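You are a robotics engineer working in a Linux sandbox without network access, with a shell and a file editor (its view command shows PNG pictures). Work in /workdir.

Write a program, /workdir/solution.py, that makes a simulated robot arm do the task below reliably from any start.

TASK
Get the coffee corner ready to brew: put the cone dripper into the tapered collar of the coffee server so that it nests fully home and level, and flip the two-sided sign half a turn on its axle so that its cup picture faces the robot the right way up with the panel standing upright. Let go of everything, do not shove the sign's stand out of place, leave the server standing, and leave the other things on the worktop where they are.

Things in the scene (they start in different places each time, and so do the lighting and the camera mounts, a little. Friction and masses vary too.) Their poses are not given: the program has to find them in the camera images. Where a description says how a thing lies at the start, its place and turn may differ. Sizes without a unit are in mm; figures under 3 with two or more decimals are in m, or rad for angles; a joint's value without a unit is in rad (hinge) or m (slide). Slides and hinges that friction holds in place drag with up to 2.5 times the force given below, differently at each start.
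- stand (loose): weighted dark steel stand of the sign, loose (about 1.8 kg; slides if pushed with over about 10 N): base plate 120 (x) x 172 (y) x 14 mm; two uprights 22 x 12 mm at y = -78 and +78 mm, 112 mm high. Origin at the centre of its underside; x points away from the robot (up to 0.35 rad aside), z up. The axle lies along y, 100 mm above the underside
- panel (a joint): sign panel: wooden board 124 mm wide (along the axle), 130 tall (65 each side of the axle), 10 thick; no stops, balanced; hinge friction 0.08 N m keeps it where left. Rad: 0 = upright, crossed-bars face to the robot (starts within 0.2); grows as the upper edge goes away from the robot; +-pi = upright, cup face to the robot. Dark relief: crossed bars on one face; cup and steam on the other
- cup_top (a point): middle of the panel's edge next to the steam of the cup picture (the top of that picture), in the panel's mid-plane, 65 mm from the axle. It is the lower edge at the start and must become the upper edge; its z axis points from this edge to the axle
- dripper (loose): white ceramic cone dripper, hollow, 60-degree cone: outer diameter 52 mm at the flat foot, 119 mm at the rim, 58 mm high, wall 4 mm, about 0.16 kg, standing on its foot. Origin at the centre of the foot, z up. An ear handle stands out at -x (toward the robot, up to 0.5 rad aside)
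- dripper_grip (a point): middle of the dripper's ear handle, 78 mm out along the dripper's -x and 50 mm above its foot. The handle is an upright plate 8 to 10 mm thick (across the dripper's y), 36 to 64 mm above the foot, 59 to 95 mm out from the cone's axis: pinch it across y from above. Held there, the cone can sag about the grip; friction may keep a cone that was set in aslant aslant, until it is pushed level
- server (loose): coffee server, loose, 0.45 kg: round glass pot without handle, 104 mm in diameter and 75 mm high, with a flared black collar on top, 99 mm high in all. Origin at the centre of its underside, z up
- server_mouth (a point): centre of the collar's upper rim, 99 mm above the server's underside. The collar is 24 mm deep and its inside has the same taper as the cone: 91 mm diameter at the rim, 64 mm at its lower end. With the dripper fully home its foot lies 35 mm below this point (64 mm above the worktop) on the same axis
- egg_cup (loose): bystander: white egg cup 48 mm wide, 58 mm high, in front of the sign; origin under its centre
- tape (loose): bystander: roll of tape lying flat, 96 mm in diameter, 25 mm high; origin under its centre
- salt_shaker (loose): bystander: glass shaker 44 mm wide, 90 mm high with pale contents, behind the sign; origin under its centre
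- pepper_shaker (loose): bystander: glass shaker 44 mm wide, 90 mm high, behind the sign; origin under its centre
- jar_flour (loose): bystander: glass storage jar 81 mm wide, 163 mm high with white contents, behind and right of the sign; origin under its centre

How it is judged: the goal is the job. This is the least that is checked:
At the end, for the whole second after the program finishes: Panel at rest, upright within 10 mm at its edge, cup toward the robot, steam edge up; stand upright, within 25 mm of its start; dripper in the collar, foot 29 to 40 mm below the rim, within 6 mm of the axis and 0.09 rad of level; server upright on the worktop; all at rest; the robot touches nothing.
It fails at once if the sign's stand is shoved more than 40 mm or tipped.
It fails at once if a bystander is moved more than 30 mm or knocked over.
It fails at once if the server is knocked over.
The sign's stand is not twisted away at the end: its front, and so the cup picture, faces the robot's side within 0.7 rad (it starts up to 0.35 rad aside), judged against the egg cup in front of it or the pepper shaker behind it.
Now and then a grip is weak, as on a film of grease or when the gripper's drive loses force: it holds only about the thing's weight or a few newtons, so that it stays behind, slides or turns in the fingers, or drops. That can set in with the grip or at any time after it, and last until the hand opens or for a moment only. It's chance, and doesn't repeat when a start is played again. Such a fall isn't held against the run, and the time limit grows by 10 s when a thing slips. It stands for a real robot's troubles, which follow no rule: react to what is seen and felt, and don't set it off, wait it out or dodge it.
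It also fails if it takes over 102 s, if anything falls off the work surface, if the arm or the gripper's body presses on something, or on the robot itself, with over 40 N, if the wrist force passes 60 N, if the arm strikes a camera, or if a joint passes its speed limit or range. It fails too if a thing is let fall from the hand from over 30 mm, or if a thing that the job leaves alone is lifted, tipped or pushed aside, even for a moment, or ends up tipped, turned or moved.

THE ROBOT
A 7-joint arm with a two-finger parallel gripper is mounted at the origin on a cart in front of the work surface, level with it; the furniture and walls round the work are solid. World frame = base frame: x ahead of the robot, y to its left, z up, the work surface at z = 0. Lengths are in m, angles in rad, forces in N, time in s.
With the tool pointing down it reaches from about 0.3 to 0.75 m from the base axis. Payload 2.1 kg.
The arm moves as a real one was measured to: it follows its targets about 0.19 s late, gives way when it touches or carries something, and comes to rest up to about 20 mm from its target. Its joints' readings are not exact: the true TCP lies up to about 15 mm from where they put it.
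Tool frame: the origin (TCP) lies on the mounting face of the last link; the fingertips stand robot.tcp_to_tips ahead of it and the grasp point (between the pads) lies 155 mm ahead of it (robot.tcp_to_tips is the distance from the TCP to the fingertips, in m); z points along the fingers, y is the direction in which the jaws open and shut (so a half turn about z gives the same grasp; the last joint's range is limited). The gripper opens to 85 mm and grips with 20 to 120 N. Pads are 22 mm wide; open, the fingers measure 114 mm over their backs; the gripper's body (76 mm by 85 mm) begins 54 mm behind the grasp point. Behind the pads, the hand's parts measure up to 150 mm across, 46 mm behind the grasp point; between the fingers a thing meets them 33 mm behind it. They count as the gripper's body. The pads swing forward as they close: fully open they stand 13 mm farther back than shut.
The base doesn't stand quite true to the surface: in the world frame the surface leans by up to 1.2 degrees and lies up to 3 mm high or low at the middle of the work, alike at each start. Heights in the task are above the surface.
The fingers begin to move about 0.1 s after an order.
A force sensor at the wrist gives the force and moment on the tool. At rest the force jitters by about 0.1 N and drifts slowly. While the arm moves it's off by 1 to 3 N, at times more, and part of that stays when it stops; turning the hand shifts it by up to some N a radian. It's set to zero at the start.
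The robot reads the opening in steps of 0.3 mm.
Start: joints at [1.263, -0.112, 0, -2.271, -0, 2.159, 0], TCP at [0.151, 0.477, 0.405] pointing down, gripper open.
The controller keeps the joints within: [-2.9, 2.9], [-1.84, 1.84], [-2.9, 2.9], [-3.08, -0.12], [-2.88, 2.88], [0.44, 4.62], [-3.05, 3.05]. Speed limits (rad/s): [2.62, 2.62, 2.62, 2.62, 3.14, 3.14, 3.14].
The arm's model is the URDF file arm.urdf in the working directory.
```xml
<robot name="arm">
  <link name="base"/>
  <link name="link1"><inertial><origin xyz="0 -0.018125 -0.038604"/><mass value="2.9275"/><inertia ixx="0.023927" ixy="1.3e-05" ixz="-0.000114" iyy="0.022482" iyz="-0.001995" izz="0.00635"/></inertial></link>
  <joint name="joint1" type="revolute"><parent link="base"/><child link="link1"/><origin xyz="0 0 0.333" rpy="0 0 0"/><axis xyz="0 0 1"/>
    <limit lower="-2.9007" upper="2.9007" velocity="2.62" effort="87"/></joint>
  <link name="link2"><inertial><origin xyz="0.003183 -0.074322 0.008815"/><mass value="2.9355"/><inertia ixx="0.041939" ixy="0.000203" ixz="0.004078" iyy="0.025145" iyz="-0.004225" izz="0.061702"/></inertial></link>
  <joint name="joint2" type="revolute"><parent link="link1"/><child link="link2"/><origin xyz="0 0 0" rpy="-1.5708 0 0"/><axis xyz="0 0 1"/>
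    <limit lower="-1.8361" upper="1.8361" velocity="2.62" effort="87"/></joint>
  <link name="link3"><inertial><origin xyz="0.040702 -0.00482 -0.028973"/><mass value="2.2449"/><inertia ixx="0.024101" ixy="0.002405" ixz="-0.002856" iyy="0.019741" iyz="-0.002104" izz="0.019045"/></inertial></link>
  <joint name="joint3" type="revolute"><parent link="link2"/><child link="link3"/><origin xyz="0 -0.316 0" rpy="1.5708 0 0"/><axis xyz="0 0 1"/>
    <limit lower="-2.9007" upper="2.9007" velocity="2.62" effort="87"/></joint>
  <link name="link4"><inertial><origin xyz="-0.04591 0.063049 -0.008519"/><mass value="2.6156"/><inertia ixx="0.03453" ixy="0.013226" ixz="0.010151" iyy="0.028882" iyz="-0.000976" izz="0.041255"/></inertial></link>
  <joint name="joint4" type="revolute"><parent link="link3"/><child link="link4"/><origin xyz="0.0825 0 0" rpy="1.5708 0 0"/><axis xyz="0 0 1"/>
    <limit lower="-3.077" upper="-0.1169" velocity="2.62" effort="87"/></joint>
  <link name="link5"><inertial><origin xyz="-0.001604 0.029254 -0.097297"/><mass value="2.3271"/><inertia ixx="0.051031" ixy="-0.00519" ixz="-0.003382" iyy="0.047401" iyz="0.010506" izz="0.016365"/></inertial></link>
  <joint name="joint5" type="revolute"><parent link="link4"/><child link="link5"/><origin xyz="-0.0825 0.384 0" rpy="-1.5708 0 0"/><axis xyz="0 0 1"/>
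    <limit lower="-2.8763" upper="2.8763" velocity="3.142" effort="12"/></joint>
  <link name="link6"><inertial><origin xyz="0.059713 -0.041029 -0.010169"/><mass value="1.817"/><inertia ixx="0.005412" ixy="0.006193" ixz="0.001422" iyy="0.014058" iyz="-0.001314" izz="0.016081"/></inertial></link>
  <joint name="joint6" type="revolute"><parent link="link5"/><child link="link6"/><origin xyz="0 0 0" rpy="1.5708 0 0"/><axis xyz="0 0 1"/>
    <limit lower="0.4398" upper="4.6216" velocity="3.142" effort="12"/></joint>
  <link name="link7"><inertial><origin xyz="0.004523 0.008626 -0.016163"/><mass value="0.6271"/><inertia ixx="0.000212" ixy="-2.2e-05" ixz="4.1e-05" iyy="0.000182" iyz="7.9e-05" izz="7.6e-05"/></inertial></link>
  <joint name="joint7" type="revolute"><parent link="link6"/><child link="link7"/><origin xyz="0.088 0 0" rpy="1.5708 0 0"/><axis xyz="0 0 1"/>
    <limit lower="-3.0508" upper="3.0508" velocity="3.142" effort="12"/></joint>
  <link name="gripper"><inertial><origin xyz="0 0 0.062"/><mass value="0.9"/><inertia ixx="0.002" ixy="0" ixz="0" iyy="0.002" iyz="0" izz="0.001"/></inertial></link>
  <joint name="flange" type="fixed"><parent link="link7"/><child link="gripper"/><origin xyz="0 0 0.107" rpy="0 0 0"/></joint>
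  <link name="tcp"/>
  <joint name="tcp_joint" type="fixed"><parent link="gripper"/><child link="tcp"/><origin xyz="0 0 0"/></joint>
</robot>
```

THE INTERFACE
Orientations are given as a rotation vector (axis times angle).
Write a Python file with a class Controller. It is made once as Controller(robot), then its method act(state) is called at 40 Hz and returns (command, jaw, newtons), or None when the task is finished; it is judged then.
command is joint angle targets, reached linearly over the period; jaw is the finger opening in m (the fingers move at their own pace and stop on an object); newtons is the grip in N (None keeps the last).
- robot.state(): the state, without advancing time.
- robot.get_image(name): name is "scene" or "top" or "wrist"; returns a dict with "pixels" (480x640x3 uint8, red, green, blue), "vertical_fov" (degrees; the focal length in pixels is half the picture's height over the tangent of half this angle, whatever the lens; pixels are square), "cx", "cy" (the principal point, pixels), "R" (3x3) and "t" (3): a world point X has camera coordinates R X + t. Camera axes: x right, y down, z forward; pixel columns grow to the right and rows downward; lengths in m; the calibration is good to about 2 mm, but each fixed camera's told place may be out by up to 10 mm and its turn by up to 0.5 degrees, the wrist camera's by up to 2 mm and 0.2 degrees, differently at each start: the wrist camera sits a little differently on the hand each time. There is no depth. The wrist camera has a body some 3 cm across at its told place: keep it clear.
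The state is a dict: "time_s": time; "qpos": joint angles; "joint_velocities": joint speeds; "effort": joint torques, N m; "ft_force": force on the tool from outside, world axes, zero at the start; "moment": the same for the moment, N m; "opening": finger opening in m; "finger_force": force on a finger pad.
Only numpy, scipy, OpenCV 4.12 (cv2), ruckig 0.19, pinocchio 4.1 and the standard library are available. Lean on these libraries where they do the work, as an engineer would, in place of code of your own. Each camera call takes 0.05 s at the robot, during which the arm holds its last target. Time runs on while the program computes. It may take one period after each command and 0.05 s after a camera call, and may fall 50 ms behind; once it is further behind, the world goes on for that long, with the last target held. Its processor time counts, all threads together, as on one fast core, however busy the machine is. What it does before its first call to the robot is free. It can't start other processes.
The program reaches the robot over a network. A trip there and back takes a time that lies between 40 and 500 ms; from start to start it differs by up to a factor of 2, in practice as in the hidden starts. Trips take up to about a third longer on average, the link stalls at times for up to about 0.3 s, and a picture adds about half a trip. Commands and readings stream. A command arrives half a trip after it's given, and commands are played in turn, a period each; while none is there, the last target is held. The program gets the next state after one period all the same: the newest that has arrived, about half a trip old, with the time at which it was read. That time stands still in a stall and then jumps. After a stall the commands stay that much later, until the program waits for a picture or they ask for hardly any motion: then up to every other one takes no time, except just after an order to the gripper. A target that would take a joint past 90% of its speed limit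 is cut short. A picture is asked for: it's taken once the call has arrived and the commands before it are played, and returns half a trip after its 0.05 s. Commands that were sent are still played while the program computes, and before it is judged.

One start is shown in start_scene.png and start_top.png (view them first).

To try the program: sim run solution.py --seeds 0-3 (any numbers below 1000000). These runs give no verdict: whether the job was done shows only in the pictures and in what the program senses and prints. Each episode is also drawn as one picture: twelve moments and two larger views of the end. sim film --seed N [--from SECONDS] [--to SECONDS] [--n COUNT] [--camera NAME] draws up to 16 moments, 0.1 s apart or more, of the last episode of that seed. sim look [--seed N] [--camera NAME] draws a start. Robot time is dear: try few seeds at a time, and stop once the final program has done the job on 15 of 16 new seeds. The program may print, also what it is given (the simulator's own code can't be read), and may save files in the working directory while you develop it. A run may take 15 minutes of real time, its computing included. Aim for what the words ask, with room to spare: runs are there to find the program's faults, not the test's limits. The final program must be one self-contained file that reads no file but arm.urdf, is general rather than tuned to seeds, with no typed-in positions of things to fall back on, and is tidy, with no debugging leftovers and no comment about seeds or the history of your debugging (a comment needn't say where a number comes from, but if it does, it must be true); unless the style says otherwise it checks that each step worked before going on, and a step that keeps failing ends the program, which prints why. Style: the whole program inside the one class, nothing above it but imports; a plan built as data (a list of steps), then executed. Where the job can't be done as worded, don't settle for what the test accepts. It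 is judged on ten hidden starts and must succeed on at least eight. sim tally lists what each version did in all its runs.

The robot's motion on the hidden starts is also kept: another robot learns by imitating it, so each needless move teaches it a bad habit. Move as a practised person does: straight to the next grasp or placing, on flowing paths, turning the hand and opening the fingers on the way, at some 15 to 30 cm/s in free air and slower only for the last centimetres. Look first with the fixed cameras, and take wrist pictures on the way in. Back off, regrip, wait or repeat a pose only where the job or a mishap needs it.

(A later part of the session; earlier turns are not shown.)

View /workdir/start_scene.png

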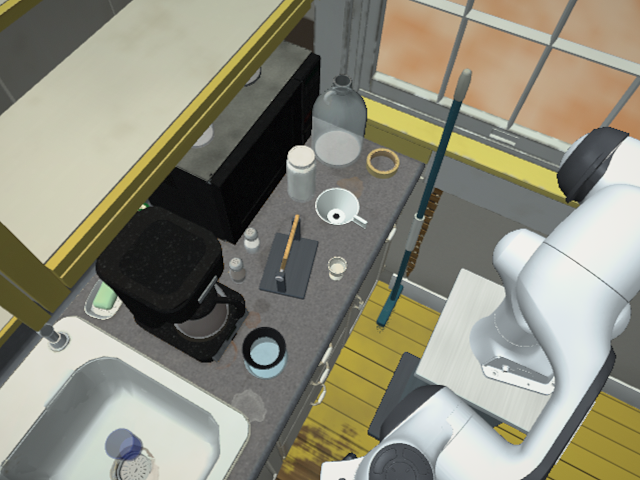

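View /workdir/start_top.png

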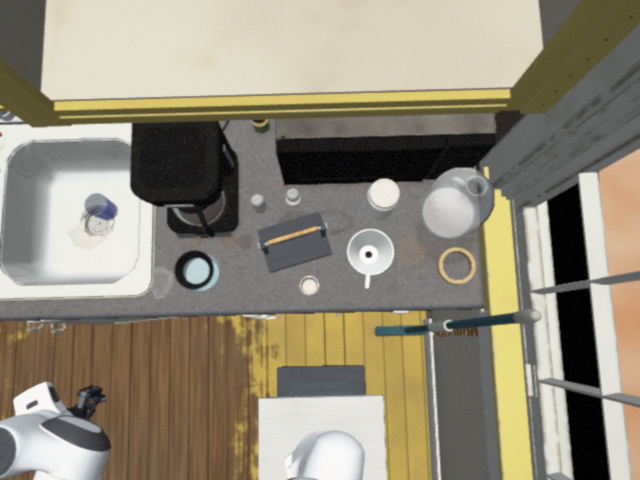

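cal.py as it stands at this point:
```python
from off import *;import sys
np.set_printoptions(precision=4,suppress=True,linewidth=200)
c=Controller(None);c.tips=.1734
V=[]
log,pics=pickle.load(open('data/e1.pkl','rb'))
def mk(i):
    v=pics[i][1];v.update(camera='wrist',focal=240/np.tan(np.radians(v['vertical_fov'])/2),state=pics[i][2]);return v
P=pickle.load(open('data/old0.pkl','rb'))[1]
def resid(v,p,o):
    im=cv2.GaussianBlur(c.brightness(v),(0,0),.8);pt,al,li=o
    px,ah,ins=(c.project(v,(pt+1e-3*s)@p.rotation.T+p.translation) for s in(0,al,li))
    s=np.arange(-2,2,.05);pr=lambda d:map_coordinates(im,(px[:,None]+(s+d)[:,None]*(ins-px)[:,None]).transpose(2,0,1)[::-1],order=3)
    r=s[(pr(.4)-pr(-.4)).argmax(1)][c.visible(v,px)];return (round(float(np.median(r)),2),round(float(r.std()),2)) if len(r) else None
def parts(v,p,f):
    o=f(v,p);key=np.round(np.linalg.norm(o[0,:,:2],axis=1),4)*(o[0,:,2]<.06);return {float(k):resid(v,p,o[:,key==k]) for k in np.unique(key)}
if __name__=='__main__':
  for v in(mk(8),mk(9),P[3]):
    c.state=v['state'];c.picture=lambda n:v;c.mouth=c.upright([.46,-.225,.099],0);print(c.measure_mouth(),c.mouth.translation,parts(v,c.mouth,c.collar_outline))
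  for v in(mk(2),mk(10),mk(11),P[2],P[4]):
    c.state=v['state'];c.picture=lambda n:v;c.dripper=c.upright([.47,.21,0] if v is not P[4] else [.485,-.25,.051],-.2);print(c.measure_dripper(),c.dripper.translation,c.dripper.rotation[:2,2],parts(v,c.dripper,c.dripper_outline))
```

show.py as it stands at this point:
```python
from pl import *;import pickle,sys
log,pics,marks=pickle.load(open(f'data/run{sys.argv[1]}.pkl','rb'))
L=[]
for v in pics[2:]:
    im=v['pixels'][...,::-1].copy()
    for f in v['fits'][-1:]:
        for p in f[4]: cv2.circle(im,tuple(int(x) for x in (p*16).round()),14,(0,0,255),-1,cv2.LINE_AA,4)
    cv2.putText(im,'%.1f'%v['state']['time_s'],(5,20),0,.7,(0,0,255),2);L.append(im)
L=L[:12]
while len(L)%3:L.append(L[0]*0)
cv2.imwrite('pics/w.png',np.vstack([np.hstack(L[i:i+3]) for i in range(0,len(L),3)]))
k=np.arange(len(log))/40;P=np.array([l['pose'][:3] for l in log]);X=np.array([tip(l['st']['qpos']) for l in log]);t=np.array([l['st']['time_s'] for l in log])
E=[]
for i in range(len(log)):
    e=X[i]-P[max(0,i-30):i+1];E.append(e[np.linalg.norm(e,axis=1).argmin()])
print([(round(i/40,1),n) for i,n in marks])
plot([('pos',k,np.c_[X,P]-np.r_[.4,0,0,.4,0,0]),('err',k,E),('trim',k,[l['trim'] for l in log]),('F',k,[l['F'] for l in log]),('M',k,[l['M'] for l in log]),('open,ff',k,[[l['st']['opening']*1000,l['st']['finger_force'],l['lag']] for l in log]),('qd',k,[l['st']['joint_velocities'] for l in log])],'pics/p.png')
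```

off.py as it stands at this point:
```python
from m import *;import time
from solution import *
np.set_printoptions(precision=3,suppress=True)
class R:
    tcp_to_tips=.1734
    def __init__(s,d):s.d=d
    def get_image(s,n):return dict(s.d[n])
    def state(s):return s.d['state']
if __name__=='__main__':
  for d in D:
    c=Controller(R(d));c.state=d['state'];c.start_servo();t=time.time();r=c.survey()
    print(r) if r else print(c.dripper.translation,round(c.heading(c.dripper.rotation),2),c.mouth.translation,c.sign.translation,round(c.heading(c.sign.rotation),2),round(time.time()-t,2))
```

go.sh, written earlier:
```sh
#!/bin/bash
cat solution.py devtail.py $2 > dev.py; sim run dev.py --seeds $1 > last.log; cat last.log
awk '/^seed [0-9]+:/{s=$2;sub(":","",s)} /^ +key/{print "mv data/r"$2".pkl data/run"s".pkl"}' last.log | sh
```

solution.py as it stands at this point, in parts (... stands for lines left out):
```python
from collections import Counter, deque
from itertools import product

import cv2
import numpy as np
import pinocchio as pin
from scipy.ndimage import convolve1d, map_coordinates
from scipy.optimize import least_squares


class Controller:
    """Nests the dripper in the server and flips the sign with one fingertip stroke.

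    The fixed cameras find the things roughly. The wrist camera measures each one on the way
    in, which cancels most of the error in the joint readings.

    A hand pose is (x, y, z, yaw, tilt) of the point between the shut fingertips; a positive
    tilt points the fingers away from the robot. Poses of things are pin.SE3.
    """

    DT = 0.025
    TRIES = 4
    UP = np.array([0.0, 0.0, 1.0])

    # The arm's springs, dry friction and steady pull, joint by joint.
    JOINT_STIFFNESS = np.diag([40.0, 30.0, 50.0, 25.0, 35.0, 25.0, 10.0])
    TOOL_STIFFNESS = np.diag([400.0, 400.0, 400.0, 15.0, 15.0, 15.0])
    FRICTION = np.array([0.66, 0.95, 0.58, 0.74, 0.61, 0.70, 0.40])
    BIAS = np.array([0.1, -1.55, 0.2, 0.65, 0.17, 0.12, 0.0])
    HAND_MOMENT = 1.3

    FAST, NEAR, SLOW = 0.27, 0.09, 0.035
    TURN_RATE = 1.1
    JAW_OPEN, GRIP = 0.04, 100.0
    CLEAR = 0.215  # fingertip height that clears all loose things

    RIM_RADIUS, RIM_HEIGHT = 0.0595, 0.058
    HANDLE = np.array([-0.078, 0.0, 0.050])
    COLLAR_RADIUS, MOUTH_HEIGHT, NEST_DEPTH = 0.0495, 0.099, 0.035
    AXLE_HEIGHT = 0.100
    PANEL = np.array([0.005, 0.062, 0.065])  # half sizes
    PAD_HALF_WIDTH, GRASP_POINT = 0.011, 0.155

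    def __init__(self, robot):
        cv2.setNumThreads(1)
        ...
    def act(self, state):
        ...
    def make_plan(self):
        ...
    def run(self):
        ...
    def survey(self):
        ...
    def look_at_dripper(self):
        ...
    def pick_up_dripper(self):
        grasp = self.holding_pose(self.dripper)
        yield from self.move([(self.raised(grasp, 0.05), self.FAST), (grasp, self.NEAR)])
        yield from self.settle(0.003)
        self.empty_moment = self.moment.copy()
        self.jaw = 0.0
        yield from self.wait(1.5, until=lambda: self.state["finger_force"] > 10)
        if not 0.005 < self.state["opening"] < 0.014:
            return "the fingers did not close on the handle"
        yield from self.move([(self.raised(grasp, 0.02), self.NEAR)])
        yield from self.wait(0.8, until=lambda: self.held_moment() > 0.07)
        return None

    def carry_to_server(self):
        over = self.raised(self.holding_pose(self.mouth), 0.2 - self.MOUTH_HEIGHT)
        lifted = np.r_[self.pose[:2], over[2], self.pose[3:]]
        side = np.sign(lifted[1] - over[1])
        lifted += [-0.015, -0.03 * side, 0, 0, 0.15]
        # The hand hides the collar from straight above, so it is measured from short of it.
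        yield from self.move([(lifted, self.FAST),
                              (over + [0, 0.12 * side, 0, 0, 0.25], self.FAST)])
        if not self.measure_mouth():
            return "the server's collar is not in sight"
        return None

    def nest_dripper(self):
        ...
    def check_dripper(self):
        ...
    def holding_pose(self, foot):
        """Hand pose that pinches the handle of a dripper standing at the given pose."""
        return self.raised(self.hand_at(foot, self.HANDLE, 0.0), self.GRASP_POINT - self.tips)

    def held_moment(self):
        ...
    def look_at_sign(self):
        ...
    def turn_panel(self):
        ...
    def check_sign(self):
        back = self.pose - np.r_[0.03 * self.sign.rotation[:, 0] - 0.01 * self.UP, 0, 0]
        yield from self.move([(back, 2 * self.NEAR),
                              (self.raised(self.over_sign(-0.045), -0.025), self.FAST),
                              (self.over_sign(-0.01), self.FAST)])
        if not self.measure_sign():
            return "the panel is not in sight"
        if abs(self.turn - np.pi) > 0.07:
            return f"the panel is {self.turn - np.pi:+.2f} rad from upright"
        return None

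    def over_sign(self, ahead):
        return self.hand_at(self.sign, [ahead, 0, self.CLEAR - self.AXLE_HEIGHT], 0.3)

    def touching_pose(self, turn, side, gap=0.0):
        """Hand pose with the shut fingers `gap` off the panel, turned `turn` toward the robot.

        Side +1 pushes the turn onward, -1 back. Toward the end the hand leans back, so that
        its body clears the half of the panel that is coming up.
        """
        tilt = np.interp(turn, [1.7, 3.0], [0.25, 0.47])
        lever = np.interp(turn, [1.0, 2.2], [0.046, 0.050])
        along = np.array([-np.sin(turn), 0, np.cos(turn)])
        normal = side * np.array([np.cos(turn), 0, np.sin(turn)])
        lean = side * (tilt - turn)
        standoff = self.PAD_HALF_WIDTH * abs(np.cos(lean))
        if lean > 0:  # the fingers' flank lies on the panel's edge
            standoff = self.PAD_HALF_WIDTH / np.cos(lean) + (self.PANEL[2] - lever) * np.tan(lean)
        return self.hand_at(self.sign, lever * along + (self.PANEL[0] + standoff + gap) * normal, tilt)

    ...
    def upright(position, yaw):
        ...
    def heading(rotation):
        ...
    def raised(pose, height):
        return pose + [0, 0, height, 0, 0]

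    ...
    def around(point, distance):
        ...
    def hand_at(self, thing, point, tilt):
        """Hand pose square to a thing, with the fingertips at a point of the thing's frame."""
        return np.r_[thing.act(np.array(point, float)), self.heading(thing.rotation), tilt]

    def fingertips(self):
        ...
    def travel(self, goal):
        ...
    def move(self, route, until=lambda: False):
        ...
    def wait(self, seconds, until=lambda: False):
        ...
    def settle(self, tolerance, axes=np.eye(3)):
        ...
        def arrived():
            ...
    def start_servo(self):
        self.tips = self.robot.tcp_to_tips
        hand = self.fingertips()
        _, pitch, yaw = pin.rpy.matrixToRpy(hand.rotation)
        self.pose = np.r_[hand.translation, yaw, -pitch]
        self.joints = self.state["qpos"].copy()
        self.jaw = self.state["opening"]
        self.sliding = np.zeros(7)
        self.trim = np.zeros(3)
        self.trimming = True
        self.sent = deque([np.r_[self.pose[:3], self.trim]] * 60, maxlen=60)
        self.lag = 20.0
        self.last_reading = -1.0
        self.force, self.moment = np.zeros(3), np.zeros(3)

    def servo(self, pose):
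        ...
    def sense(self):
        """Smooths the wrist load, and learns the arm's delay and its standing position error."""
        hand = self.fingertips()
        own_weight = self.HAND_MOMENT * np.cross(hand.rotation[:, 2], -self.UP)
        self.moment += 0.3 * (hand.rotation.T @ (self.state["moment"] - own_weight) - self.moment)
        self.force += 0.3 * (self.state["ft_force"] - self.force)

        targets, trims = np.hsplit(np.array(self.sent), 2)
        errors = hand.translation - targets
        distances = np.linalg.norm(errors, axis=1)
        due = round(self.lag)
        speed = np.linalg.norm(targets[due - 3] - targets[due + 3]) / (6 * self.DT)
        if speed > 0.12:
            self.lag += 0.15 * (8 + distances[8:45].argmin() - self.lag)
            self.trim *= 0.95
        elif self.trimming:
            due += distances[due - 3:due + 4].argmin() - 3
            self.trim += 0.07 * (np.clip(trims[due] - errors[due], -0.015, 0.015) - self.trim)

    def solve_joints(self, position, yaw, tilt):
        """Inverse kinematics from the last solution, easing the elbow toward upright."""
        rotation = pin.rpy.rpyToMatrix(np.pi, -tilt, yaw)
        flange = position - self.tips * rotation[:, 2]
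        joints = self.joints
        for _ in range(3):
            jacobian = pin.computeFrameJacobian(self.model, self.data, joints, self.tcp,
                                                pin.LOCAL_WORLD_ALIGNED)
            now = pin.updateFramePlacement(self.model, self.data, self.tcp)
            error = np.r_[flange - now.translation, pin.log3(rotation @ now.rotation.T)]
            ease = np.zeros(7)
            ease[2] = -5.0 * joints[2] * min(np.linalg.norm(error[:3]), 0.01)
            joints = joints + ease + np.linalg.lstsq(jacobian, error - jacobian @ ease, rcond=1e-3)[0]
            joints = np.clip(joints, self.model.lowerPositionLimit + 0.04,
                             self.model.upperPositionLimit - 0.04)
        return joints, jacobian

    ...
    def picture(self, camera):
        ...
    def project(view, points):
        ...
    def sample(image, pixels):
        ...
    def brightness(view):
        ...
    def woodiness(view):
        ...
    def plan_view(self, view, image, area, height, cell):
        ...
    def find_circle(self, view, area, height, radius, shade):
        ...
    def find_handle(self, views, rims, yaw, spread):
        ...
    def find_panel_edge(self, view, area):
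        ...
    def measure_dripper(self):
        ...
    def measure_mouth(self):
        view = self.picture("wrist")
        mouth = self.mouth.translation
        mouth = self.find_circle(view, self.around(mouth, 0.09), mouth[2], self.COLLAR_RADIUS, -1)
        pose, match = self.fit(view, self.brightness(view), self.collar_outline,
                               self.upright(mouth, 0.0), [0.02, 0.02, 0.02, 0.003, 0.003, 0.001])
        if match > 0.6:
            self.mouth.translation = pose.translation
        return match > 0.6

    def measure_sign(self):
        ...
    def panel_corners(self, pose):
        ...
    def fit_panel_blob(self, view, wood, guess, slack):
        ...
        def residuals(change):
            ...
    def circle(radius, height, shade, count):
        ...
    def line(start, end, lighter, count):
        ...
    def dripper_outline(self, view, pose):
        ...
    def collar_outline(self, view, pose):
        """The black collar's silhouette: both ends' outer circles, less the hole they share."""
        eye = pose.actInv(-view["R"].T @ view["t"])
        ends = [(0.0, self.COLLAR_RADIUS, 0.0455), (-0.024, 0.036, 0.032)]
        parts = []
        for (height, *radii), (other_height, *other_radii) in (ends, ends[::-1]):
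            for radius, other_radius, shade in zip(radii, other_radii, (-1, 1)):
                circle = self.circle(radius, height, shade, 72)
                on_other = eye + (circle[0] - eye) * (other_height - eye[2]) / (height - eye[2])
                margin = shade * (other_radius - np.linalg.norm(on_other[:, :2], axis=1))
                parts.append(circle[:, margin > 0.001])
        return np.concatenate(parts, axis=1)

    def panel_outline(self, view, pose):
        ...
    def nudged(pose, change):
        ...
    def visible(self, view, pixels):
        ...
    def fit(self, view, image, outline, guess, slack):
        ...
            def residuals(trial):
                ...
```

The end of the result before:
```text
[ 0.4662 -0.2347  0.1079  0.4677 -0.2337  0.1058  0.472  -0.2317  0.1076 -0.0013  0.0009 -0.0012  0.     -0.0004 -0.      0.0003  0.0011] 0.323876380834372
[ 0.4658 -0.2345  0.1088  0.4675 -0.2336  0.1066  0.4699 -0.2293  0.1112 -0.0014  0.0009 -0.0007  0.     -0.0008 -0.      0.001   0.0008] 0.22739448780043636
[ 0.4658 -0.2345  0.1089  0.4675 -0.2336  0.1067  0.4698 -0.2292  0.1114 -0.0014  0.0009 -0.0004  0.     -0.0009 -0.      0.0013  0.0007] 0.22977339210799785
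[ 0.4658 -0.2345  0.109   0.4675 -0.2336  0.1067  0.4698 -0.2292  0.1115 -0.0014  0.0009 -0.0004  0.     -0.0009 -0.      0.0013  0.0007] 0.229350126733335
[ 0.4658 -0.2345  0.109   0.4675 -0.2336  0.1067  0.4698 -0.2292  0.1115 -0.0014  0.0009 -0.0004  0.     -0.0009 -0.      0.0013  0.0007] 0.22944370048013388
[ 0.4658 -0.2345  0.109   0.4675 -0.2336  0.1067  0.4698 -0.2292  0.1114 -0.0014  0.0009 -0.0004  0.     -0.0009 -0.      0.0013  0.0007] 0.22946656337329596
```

```bash
cd /workdir; python3 - <<'E'
s=open('solution.py').read()
s=s.replace("= 0.0495, 0.099","= 0.049, 0.099")
s=s.replace("ends = [(0.0, self.COLLAR_RADIUS, 0.0455), (-0.024, 0.036, 0.032)]","ends = [(-0.0007, self.COLLAR_RADIUS, 0.0466), (-0.0238, 0.0358, 0.0326)]")
s=s.replace("[0.02, 0.02, 0.02, 0.003, 0.003, 0.001]","[0.02, 0.02, 0.02, 0.01, 0.01, 0.001]")
open('solution.py','w').write(s)
E
python3 cal.py; ./go.sh 1; python3 show.py 1
```

View /workdir/pics/w.png

View /workdir/pics/p.png

```text
True [ 0.4693 -0.2354  0.1034] {0.0326: (-0.55, 0.79), 0.049: (0.75, 0.58)}
True [ 0.4697 -0.2342  0.1031] {0.0326: (-0.2, 0.69), 0.049: (0.4, 0.44)}
True [ 0.474  -0.2339  0.1053] {0.0326: (-0.25, 0.84), 0.0358: (0.1, 0.25), 0.0466: (-1.2, 0.18), 0.049: (0.43, 0.64)}
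True [ 0.488   0.2065 -0.0031] [-0.0391  0.0167] {0.0: (-2.0, 0.0), 0.0097: (0.1, 0.1), 0.0595: (0.03, 0.17)}
True [ 0.4881  0.2072 -0.0021] [-0.038   0.0166] {0.0: (-2.0, 0.0), 0.0097: (0.08, 0.11), 0.0595: (0.1, 0.25)}
False [0.47 0.21 0.  ] [ 0. -0.] {0.0: (-2.0, 1.95), 0.0097: (1.15, 1.43), 0.0595: (0.05, 1.4)}
True [ 0.4884  0.2093 -0.002 ] [-0.0404  0.0173] {0.0: (-2.0, 0.0), 0.0097: (0.1, 0.1), 0.0595: (0.0, 0.28)}
True [ 0.4896 -0.2528  0.067 ] [-0.0544  0.0241] {0.0: (-2.0, 0.98), 0.0097: (0.13, 0.14), 0.0595: (0.05, 0.56)}
seed 1: ran (24.17 s, 0.22 s of it while the program computed)
  peaks (forces smoothed over 0.04 s; joint_speed as a share of its limit): {'wrist_N': 5.61, 'joint_speed': 0.91}
  printed:
    key 197119
    survey [ 0.506 -0.154  0.   ] 0.24 [0.475 0.306 0.099] [0.5305 0.07   0.1   ] 0.3 0.6583 0.8417
        wrist panel_outline [0.5483 0.0554 0.099 ] [-0.0317 -0.1034  0.3255] 0.96
    3.8 look_at_sign turn 0.104 err -3.038 dark 1.00
    8.6 turn_panel 
        wrist panel_outline [0.5475 0.0548 0.0994] [-0.0325 -0.0298  0.3234] 1.0
    10.4 check_sign turn 3.171 err 0.030 dark 0.50
        wrist dripper_outline [ 0.5153 -0.1764  0.0012] [-0.0359 -0.0222  0.2596] 0.99
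    12.2 look_at_dripper 
    15.3 pick_up_dripper 
        wrist collar_outline [0.4846 0.2955 0.0985] [-0.0206 -0.0342  0.0004] 1.0
    18.2 carry_to_server 
    21.2 nest_dripper 
        wrist dripper_outline [0.4896 0.2963 0.0613] [-0.0117 -0.0333  0.3643] 0.99
    22.7 check_dripper rel [ 0.0049  0.0008 -0.0371] tilt [-0.0353 -0.0009] level [-0.0306  0.029 ]
    Done: the dripper is nested and the sign shows the cup
seed 1 drawn, picture: /workdir/pics/film_20_1.png
1 run
[(0.0, 'look_at_sign'), (2.5, 'turn_panel'), (7.3, 'check_sign'), (8.6, 'look_at_dripper'), (9.9, 'pick_up_dripper'), (13.1, 'carry_to_server'), (15.4, 'nest_dripper'), (18.5, 'check_dripper')]
```

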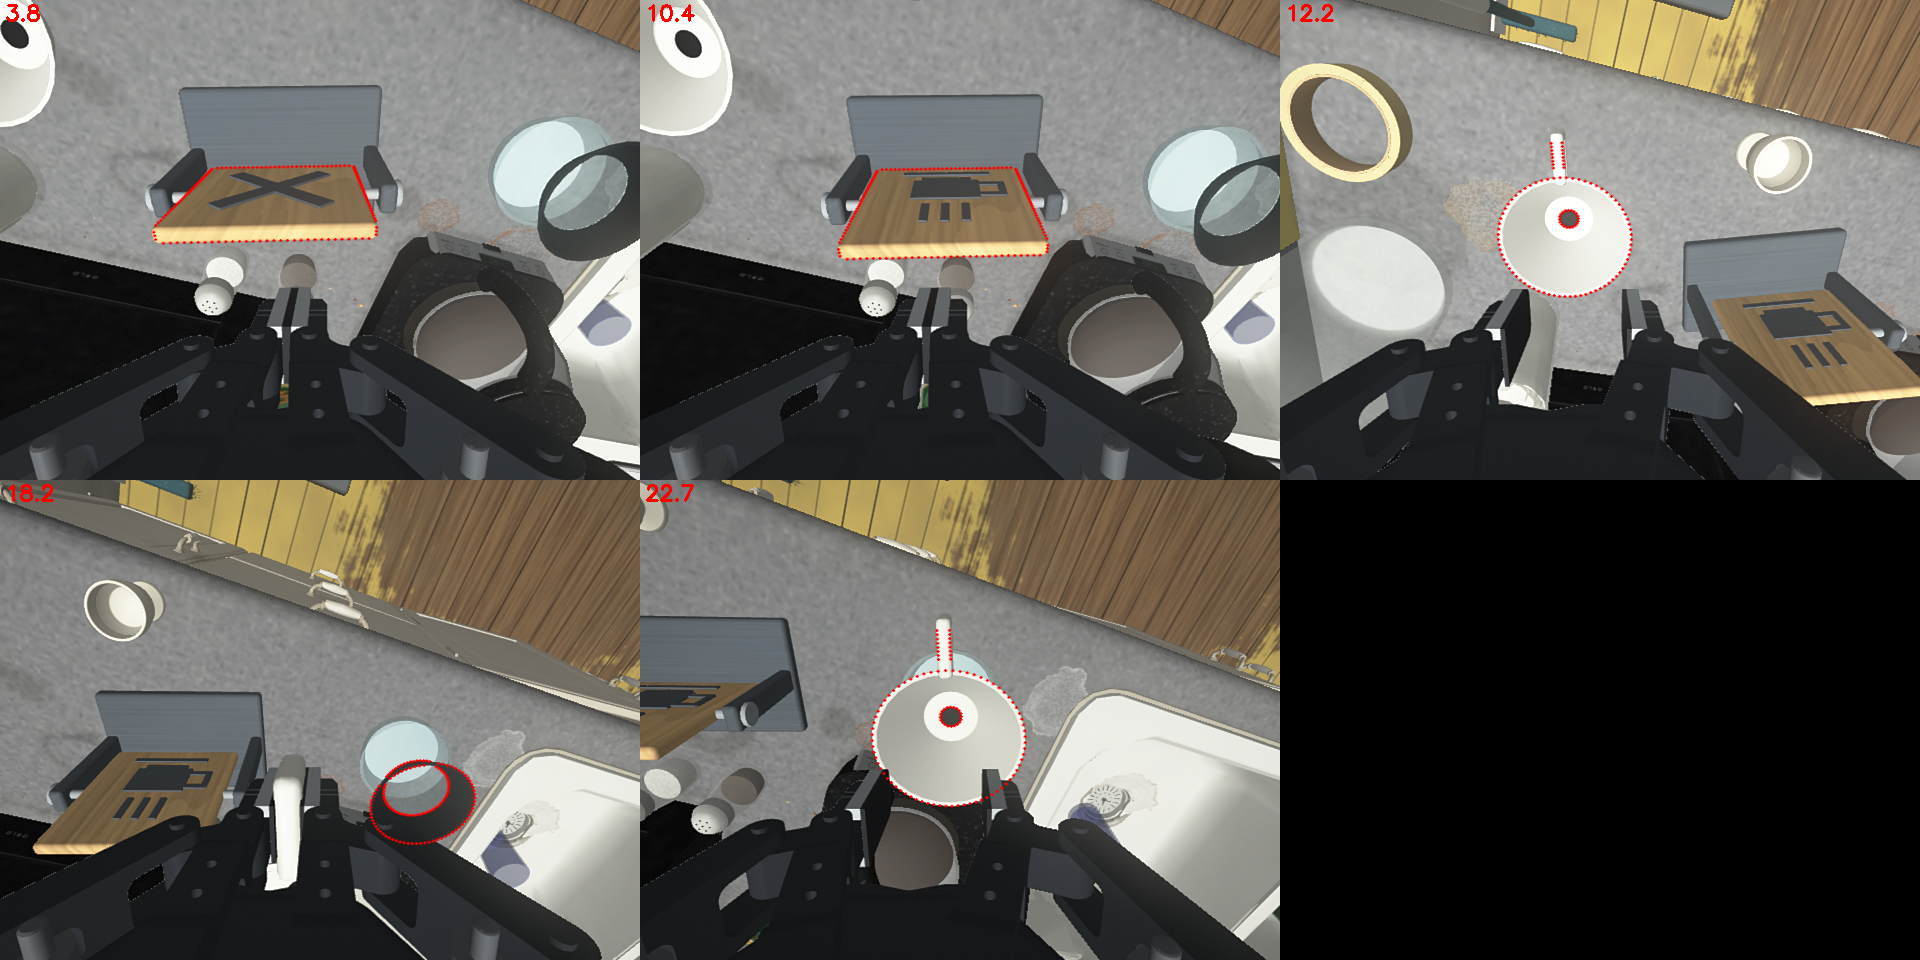

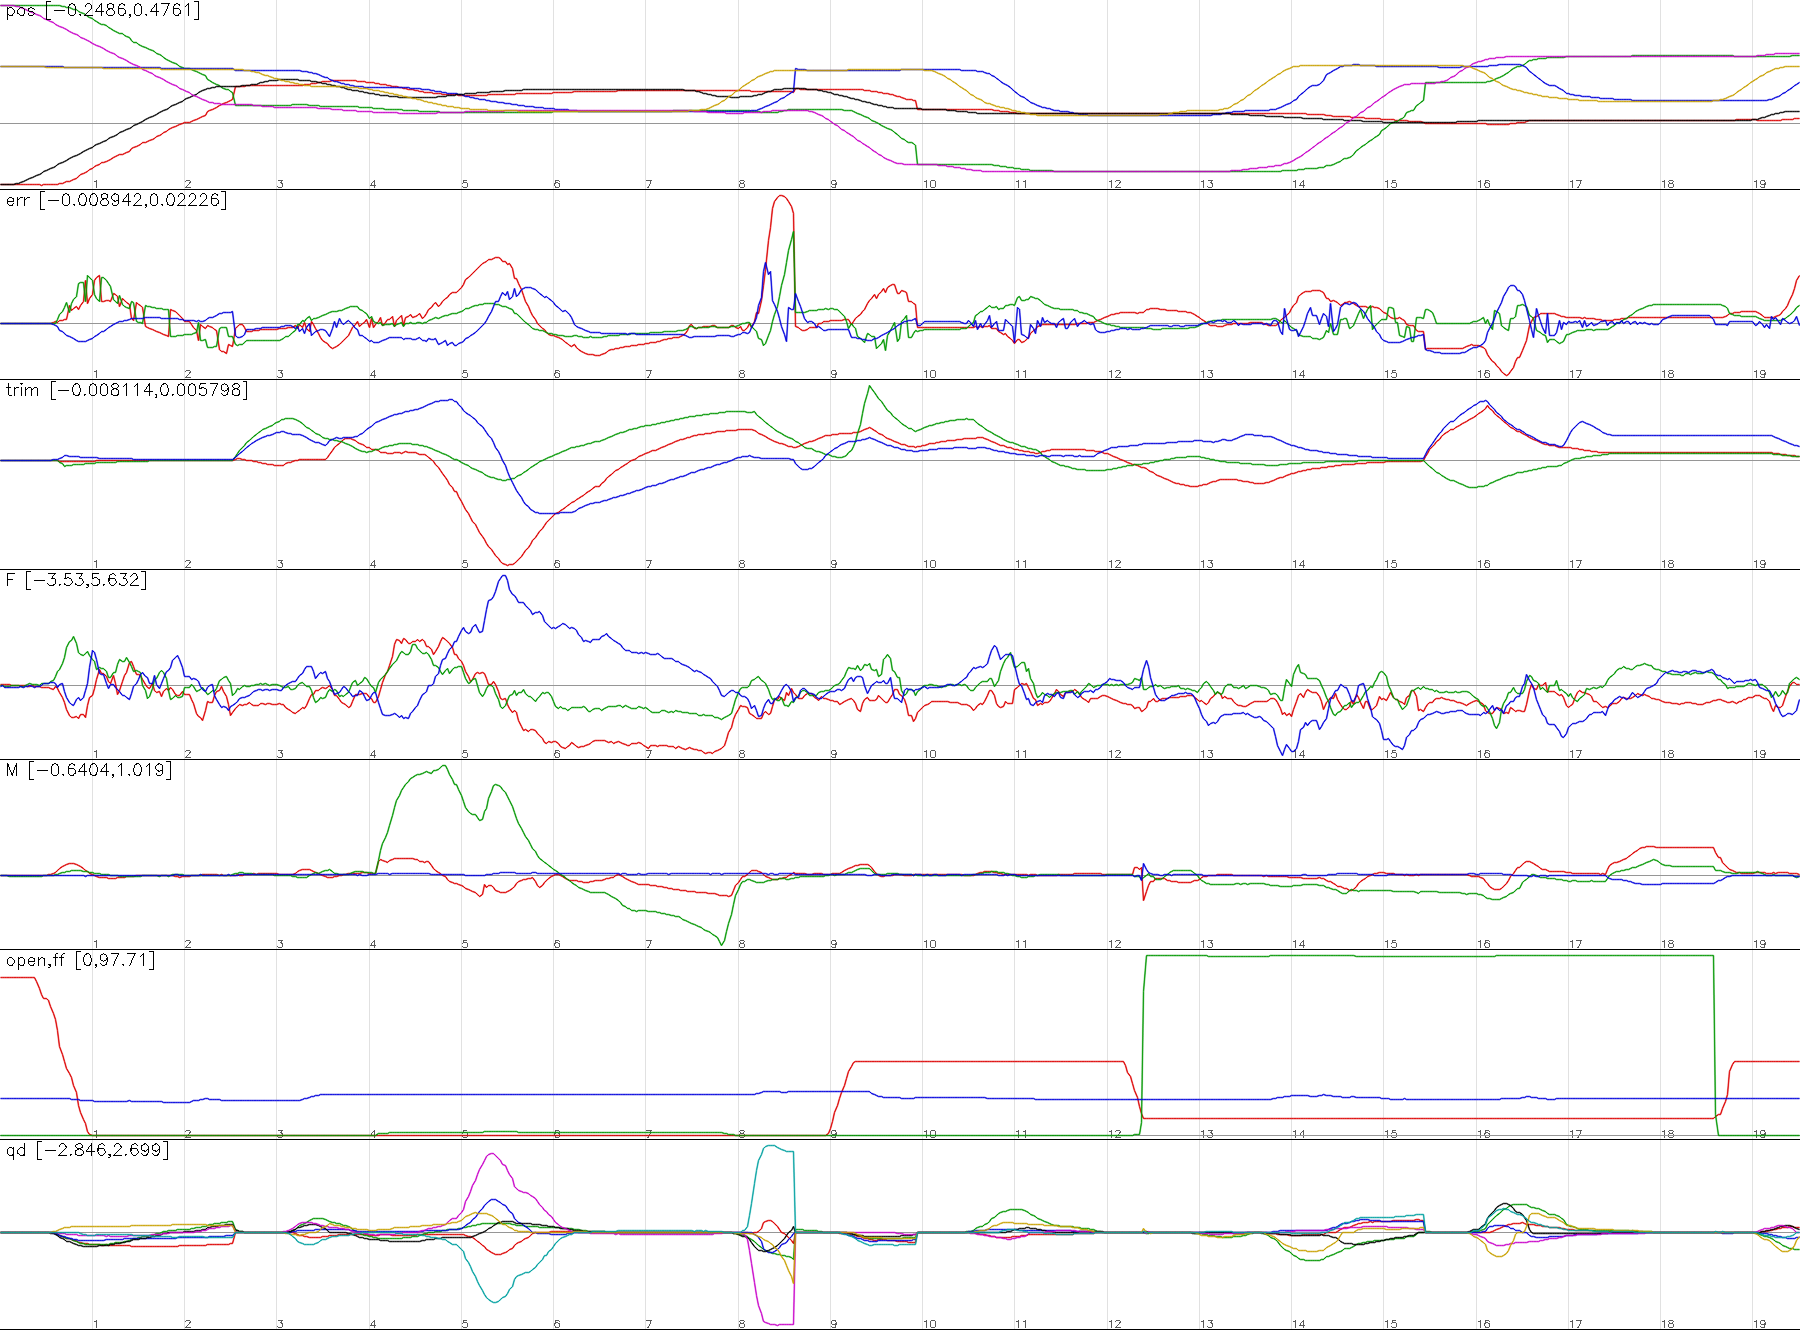

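```bash
cd /workdir; python3 - <<'E'
s=open('solution.py').read()
def rep(a,b):
    global s
    assert a in s,a
    s=s.replace(a,b)
def between(a,b,t):
    global s
    i=s.index(a);j=s.index(b,i);s=s[:i]+t+s[j:]
rep("from scipy.optimize import least_squares\n","from scipy.optimize import least_squares\nfrom scipy.spatial.transform import Rotation\n")
rep("(x, y, z, yaw, tilt)","(x, y, z, yaw, roll, tilt)")
rep("[-0.015, -0.03 * side, 0, 0, 0.15]","[-0.015, -0.03 * side, 0, 0, 0, 0.15]")
rep("[0, 0.12 * side, 0, 0, 0.25]","[0, 0.13 * side, 0, 0, 0, 0.25]")
rep("- 0.01 * self.UP, 0, 0]","- 0.01 * self.UP, 0, 0, 0]")
rep("[0, 0, height, 0, 0]","[0, 0, height, 0, 0, 0]")
rep("self.raised(self.hand_at(foot, self.HANDLE, 0.0), self.GRASP_POINT - self.tips)","self.hand_at(foot, self.HANDLE - (self.tips - self.GRASP_POINT) * self.UP, 0.0)")
rep("return self.hand_at(self.sign, [ahead","return self.hand_at_sign([ahead")
rep("return self.hand_at(self.sign, lever * along + (self.PANEL[0] + standoff + gap) * normal, tilt)",'''return self.hand_at_sign(lever * along + (self.PANEL[0] + standoff + gap) * normal, tilt)

    def hand_at_sign(self, point, tilt):
        """Rolled to lean straight toward the base, which keeps the wrist from spinning round."""
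        x, y, z, yaw, _, tilt = self.hand_at(self.sign, point, tilt)
        roll = np.arcsin(np.tan(tilt) * np.tan(np.arctan2(y, x) - yaw))
        return np.array([x, y, z, yaw, roll, tilt])''')
rep("        return np.r_[thing.act(np.array(point, float)), self.heading(thing.rotation), tilt]",'''        yaw, roll, pitch = Rotation.from_matrix(thing.rotation).as_euler("ZXY")
        return np.r_[thing.act(np.array(point, float)), yaw, roll, tilt - pitch]''')
between("        hand = self.fingertips()\n        _, pitch","        self.joints = self.state",'''        turned_up = self.fingertips() * pin.SE3(self.POINTING_DOWN, np.zeros(3))
        self.pose = self.hand_at(turned_up, np.zeros(3), 0.0)
''')
rep("    UP = np.array([0.0, 0.0, 1.0])\n","    UP = np.array([0.0, 0.0, 1.0])\n    POINTING_DOWN = np.diag([1.0, -1.0, -1.0])\n")
between("    def solve_joints","            joints = np.clip(joints",'''    def solve_joints(self, position, yaw, roll, tilt):
        """Inverse kinematics from the last solution, keeping joints 3 and 5 near zero."""
        rotation = Rotation.from_euler("ZXY", [yaw, roll, -tilt]).as_matrix() @ self.POINTING_DOWN
        flange = position - self.tips * rotation[:, 2]
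        weights = np.diag([30.0, 30.0, 30.0, 1.0, 1.0, 1.0])
        posture = np.diag([0, 0, 0.3, 0, 0.12, 0, 0])
        joints = self.joints
        for _ in range(3):
            jacobian = pin.computeFrameJacobian(self.model, self.data, joints, self.tcp,
                                                pin.LOCAL_WORLD_ALIGNED)
            now = pin.updateFramePlacement(self.model, self.data, self.tcp)
            error = np.r_[flange - now.translation, pin.log3(rotation @ now.rotation.T)]
            joints = joints + np.linalg.lstsq(np.vstack([weights @ jacobian, posture]),
                                              np.r_[weights @ error, -posture @ joints])[0]
''')
open('solution.py','w').write(s)
E
cat > kin.py <<'E'
from off import *
for x,y,yaw in product((.43,.46,.53,.63),(-.08,.14),(-.37,.37)):
    d=dict(D[0]);d['state']=dict(d['state']);c=Controller(R(d));c.state=d['state'];c.start_servo();c.sign=c.upright([x,y,.1],yaw);c.turn=-.2;c.measure_sign=lambda:True;Q=[];E=[];Ro=[]
    for f in(c.look_at_sign,c.turn_panel,c.check_sign):
        for cmd in f():
            c.state['qpos']=c.joints;Q.append(c.joints);E.append(np.linalg.norm(c.fingertips().translation-c.pose[:3]));Ro.append(c.pose[4])
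    Q=np.array(Q);print(x,y,yaw,'q4min %.2f err %.4f roll %.2f'%(Q[:,3].min(),max(E),np.abs(Ro).max()),abs(np.diff(Q,axis=0)).max(0)*40)
E
python3 kin.py
```

```text
0.43 -0.08 -0.37 q4min -3.04 err 0.0330 roll 0.10 [0.765 1.548 0.081 0.679 0.418 1.993 0.271]
0.43 -0.08 0.37 q4min -3.04 err 0.0497 roll 0.34 [0.772 1.811 0.223 0.667 1.228 2.267 0.749]
0.43 0.14 -0.37 q4min -3.04 err 0.0295 roll 0.45 [0.617 1.867 0.217 0.649 1.243 2.336 0.732]
0.43 0.14 0.37 q4min -3.04 err 0.0002 roll 0.03 [0.629 1.413 0.021 0.674 0.12  1.892 0.095]
0.46 -0.08 -0.37 q4min -2.99 err 0.0008 roll 0.11 [0.736 1.336 0.066 0.664 0.437 1.83  0.296]
0.46 -0.08 0.37 q4min -3.02 err 0.0017 roll 0.33 [0.739 1.523 0.183 0.647 1.095 2.045 0.684]
0.46 0.14 -0.37 q4min -2.99 err 0.0017 roll 0.43 [0.61  1.567 0.178 0.633 1.158 2.098 0.715]
0.46 0.14 0.37 q4min -2.95 err 0.0003 roll 0.04 [0.612 1.235 0.022 0.662 0.15  1.739 0.104]
0.53 -0.08 -0.37 q4min -2.78 err 0.0008 roll 0.12 [0.685 1.004 0.043 0.651 0.374 1.544 0.362]
0.53 -0.08 0.37 q4min -2.80 err 0.0017 roll 0.31 [0.682 1.109 0.09  0.629 0.934 1.679 0.632]
0.53 0.14 -0.37 q4min -2.78 err 0.0017 roll 0.39 [0.598 1.137 0.094 0.618 0.98  1.732 0.662]
0.53 0.14 0.37 q4min -2.74 err 0.0004 roll 0.06 [0.585 0.948 0.023 0.657 0.178 1.491 0.127]
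0.63 -0.08 -0.37 q4min -2.61 err 0.0005 roll 0.13 [0.639 0.729 0.049 0.679 0.162 1.313 0.411]
0.63 -0.08 0.37 q4min -2.62 err 0.0011 roll 0.29 [0.629 0.785 0.109 0.652 0.46  1.396 0.309]
0.63 0.14 -0.37 q4min -2.46 err 0.0012 roll 0.36 [0.587 0.8   0.123 0.644 0.542 1.431 0.632]
0.63 0.14 0.37 q4min -2.43 err 0.0003 roll 0.08 [0.562 0.7   0.028 0.691 0.076 1.281 0.161]
```

```bash
cd /workdir; cat > ed.py <<'E'
s=open('solution.py').read()
def rep(a,b):
    global s
    assert a in s,a
    s=s.replace(a,b);open('solution.py','w').write(s)
def between(a,b,t):
    global s
    i=s.index(a);j=s.index(b,i);s=s[:i]+t+s[j:];open('solution.py','w').write(s)
E
python3 - <<'E'
from ed import *
between("            joints = joints + np.linalg.lstsq(np.vstack","        return joints, jacobian",'''            joints = joints + lsq_linear(np.vstack([weights @ jacobian, posture]),
                                         np.r_[weights @ error, -posture @ joints],
                                         limits - joints, method="bvls").x
''')
rep("        joints = self.joints\n        for _","        limits = np.array([self.model.lowerPositionLimit + 0.05,\n                           self.model.upperPositionLimit - 0.05])\n        joints = self.joints\n        for _")
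rep("import least_squares","import least_squares, lsq_linear")
rep("np.diag([30.0, 30.0, 30.0,","np.diag([60.0, 60.0, 60.0,")
rep("lever = np.interp(turn, [1.0, 2.2], [0.046, 0.050])","lever = 0.047")
rep("[0.25, 0.47]","[0.22, 0.46]")
rep('''-0.025), self.FAST),
                              (self.over_sign(-0.01), self.FAST)''','''-0.025), 2 * self.NEAR),
                              (self.over_sign(-0.02), 2 * self.NEAR)''')
rep('''        yield from self.wait(0.8, until=lambda: self.held_moment() > 0.07)
''','''        if not (yield from self.wait(1.0, until=lambda: self.held_moment() > 0.07)):
            yield from self.move([(grasp, self.NEAR)])
            self.jaw = self.JAW_OPEN
            yield from self.wait(0.3)
            return "the dripper did not come up with the hand"
''')
E
python3 kin.py | head -8; ./go.sh 2-7 | grep -v drawn
```

```text
0.43 -0.08 -0.37 q4min -3.03 err 0.0148 roll 0.10 [2.27  1.306 3.435 0.673 8.531 2.558 6.184]
0.43 -0.08 0.37 q4min -3.03 err 0.0284 roll 0.33 [3.483 1.443 4.283 0.667 9.386 2.908 6.576]
0.43 0.14 -0.37 q4min -3.03 err 0.0258 roll 0.44 [3.274 2.221 2.448 0.585 9.07  4.193 6.581]
0.43 0.14 0.37 q4min -3.03 err 0.0042 roll 0.03 [2.086 1.367 0.353 0.553 5.518 2.376 4.021]
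0.46 -0.08 -0.37 q4min -2.99 err 0.0008 roll 0.10 [0.736 0.937 0.051 0.643 0.322 1.231 0.292]
0.46 -0.08 0.37 q4min -3.02 err 0.0018 roll 0.32 [0.739 1.057 0.129 0.637 0.787 1.359 0.501]
0.46 0.14 -0.37 q4min -2.99 err 0.0018 roll 0.42 [0.61  1.082 0.127 0.537 0.819 1.376 0.657]
0.46 0.14 0.37 q4min -2.95 err 0.0003 roll 0.04 [0.612 0.868 0.017 0.508 0.121 1.166 0.102]
seed 2: ran (34.17 s, 0.25 s of it while the program computed)
  peaks (forces smoothed over 0.04 s; joint_speed as a share of its limit): {'wrist_N': 8.01, 'joint_speed': 0.36}
  printed:
    key 740902
    survey [ 0.499 -0.115  0.   ] -0.1 [0.475 0.308 0.099] [0.6085 0.0775 0.1   ] -0.3 0.7333 0.9
        wrist panel_outline [0.618  0.0614 0.0893] [-0.0022 -0.0487 -0.2765] 0.78
    4.1 look_at_sign turn 3.190 err 0.049 dark 0.83
    7.2 turn_panel 
        wrist panel_outline [0.6169 0.0621 0.0928] [-0.0022  0.0287 -0.2732] 0.82
    8.7 check_sign turn -0.029 err -3.170 dark 1.00
    check_sign: the panel is -3.17 rad from upright; going back to turn_panel
    13.6 turn_panel 
        wrist panel_outline [0.6184 0.0617 0.0908] [-0.0005 -0.1178 -0.2724] 0.81
    15.8 check_sign turn 3.259 err 0.118 dark 0.67
    check_sign: the panel is +0.12 rad from upright; going back to turn_panel
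    18.9 turn_panel 
        wrist panel_outline [0.6165 0.062  0.0936] [-0.001   0.0646 -0.273 ] 0.77
    20.5 check_sign turn 3.077 err -0.065 dark 0.50
        wrist dripper_outline [ 0.5067 -0.1355  0.0012] [-0.0206 -0.0305 -0.119 ] 0.9
    22.3 look_at_dripper 
    25.5 pick_up_dripper 
        wrist collar_outline [0.4816 0.2997 0.0983] [-0.0137 -0.0291  0.0002] 0.98
    28.1 carry_to_server 
    31.2 nest_dripper 
        wrist dripper_outline [0.485  0.3004 0.062 ] [-0.004  -0.0133  0.3511] 0.92
    32.7 check_dripper rel [ 0.0034  0.0007 -0.0363] tilt [-0.0139 -0.0008] level [-0.0278  0.0241]
    Done: the dripper is nested and the sign shows the cup
seed 3: ran (23.02 s, 0.27 s of it while the program computed)
  peaks (forces smoothed over 0.04 s; joint_speed as a share of its limit): {'wrist_N': 9.37, 'joint_speed': 0.36}
  printed:
    key 537995
    survey [0.447 0.257 0.   ] 0.08 [ 0.473 -0.193  0.099] [ 0.5365 -0.011   0.1   ] 0.05 0.6167 0.7917
        wrist dripper_outline [ 0.4587  0.2592 -0.0025] [-0.0152 -0.0362  0.0885] 0.99
    3.0 look_at_dripper 
    6.0 pick_up_dripper 
        wrist collar_outline [ 0.4779 -0.195   0.1063] [-0.0182 -0.0292  0.0003] 0.99
    8.6 carry_to_server 
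    11.7 nest_dripper 
        wrist dripper_outline [ 0.4751 -0.1988  0.0666] [-0.0084 -0.0114 -0.2364] 0.95
    13.1 check_dripper rel [-0.0028 -0.0038 -0.0397] tilt [-0.0091  0.0108] level [-0.0374  0.0119]
        wrist panel_outline [ 0.5536 -0.0143  0.0993] [-0.0271 -0.1933  0.0709] 0.96
    14.8 look_at_sign turn 0.193 err -2.948 dark 1.00
    19.4 turn_panel 
        wrist panel_outline [ 0.553  -0.0138  0.1006] [-0.0258  0.0642  0.066 ] 1.0
    21.6 check_sign turn 3.077 err -0.064 dark 0.50
    Done: the dripper is nested and the sign shows the cup
seed 4: ran (25.27 s, 0.26 s of it while the program computed)
  peaks (forces smoothed over 0.04 s; joint_speed as a share of its limit): {'wrist_N': 5.43, 'joint_speed': 0.33}
  printed:
    key 403386
    survey [0.465 0.295 0.   ] 0.68 [ 0.507 -0.137  0.099] [0.6025 0.0595 0.1   ] -0.3 1.0583 1.1917
        wrist dripper_outline [ 0.485   0.292  -0.0046] [-0.0347 -0.0221  0.6757] 0.99
    3.6 look_at_dripper 
    7.6 pick_up_dripper 
        wrist collar_outline [ 0.5227 -0.1446  0.1039] [-0.0188 -0.0346  0.0003] 0.98
    10.1 carry_to_server 
    13.3 nest_dripper 
        wrist dripper_outline [ 0.5179 -0.148   0.0664] [-0.0009  0.0543 -0.1594] 0.91
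    14.9 check_dripper rel [-0.0048 -0.0034 -0.0375] tilt [ 0.0538 -0.0077] level [-0.039   0.0132]
        wrist panel_outline [0.618  0.0538 0.0993] [-0.0115  0.0008 -0.2838] 0.99
    16.8 look_at_sign turn -0.001 err -3.142 dark 1.00
    21.6 turn_panel 
        wrist panel_outline [0.6184 0.0545 0.0992] [-0.012  -0.0674 -0.2829] 1.0
    23.7 check_sign turn 3.209 err 0.067 dark 0.50
    Done: the dripper is nested and the sign shows the cup
seed 5: ran (24.34 s, 0.23 s of it while the program computed)
  peaks (forces smoothed over 0.04 s; joint_speed as a share of its limit): {'wrist_N': 5.65, 'joint_speed': 0.41}
  printed:
    key 582658
    survey [0.45  0.252 0.   ] -0.64 [ 0.454 -0.214  0.099] [0.5815 0.0055 0.1   ] -0.15 0.7917 0.9667
        wrist dripper_outline [ 0.4629  0.2536 -0.0046] [ 0.0145 -0.0372 -0.6305] 0.99
    3.6 look_at_dripper 
    6.9 pick_up_dripper 
        wrist collar_outline [ 0.4582 -0.2187  0.1029] [-0.0217 -0.0234  0.0003] 0.95
    9.9 carry_to_server 
    13.0 nest_dripper 
        wrist dripper_outline [ 0.4526 -0.2207  0.0657] [-0.0023  0.057  -0.2769] 0.91
    14.4 check_dripper rel [-0.0056 -0.002  -0.0372] tilt [ 0.0555 -0.0133] level [-0.0386  0.0102]
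        wrist panel_outline [ 0.6007 -0.0016  0.0983] [-0.0163 -0.2136 -0.1381] 0.96
    16.4 look_at_sign turn 0.214 err -2.928 dark 1.00
    20.9 turn_panel 
        wrist panel_outline [ 0.6004 -0.001   0.0997] [-0.0172 -0.032  -0.1401] 0.99
    22.9 check_sign turn 3.174 err 0.032 dark 0.50
    Done: the dripper is nested and the sign shows the cup
seed 6: ran (24.42 s, 0.17 s of it while the program computed)
  peaks (forces smoothed over 0.04 s; joint_speed as a share of its limit): {'wrist_N': 6.26, 'joint_speed': 0.47}
  printed:
    key 182861
    survey [ 0.545 -0.204  0.   ] 0.34 [0.469 0.188 0.099] [ 0.46  -0.026  0.1  ] -0.1 0.6333 0.7917
        wrist panel_outline [ 0.4518 -0.0346  0.0994] [-0.0213  0.1576 -0.082 ] 1.0
    4.0 look_at_sign turn -0.158 err -3.299 dark 1.00
    8.9 turn_panel 
        wrist panel_outline [ 0.452  -0.034   0.0998] [-0.0201 -0.0095 -0.0776] 0.99
    11.0 check_sign turn 3.151 err 0.010 dark 0.50
        wrist dripper_outline [ 0.5425 -0.2165  0.0033] [-0.0366 -0.0165  0.3415] 0.93
    12.7 look_at_dripper 
    15.8 pick_up_dripper 
        wrist collar_outline [0.4715 0.1824 0.0989] [-0.0216 -0.0335  0.0004] 1.0
    18.5 carry_to_server 
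    21.6 nest_dripper 
        wrist dripper_outline [0.4763 0.1831 0.0644] [-0.0056 -0.013   0.2372] 0.97
    23.0 check_dripper rel [ 0.0048  0.0007 -0.0346] tilt [-0.014   0.0024] level [-0.0278  0.0289]
    Done: the dripper is nested and the sign shows the cup
seed 7: ran (35.08 s, 0.16 s of it while the program computed)
  peaks (forces smoothed over 0.04 s; joint_speed as a share of its limit): {'wrist_N': 4.48, 'joint_speed': 0.37}
  printed:
    key 941973
    survey [ 0.453 -0.166  0.   ] 0.08 [0.44  0.318 0.099] [0.6055 0.0505 0.1   ] -0.2 0.8917 1.05
        wrist panel_outline [0.6306 0.0413 0.0862] [-0.0023 -0.1677 -0.1763] 0.79
    4.4 look_at_sign turn 3.309 err 0.168 dark 0.67
    7.6 turn_panel 
        wrist panel_outline [0.6271 0.0423 0.094 ] [-0.0008  0.0859 -0.1754] 0.8
    9.1 check_sign turn -0.086 err -3.227 dark 1.00
    check_sign: the panel is -3.23 rad from upright; going back to turn_panel
    14.0 turn_panel 
        wrist panel_outline [0.6287 0.0415 0.0911] [ 0.001  -0.1098 -0.1745] 0.78
    16.2 check_sign turn 3.251 err 0.110 dark 0.67
    check_sign: the panel is +0.11 rad from upright; going back to turn_panel
    19.3 turn_panel 
        wrist panel_outline [0.6281 0.0421 0.0923] [-0.0013  0.0138 -0.1762] 0.79
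    20.9 check_sign turn 3.128 err -0.014 dark 0.67
        wrist dripper_outline [ 0.4638 -0.1802  0.0008] [-0.0286 -0.0259  0.1022] 0.91
    23.0 look_at_dripper 
    26.2 pick_up_dripper 
        wrist collar_outline [0.4528 0.3162 0.0982] [-0.0121 -0.0345  0.0002] 0.99
    29.0 carry_to_server 
    32.1 nest_dripper 
        wrist dripper_outline [0.4574 0.3168 0.0619] [-0.0085 -0.0246  0.3753] 0.98
    33.7 check_dripper rel [ 0.0046  0.0006 -0.0363] tilt [-0.026  -0.0011] level [-0.0287  0.0258]
    Done: the dripper is nested and the sign shows the cup
6 run
```

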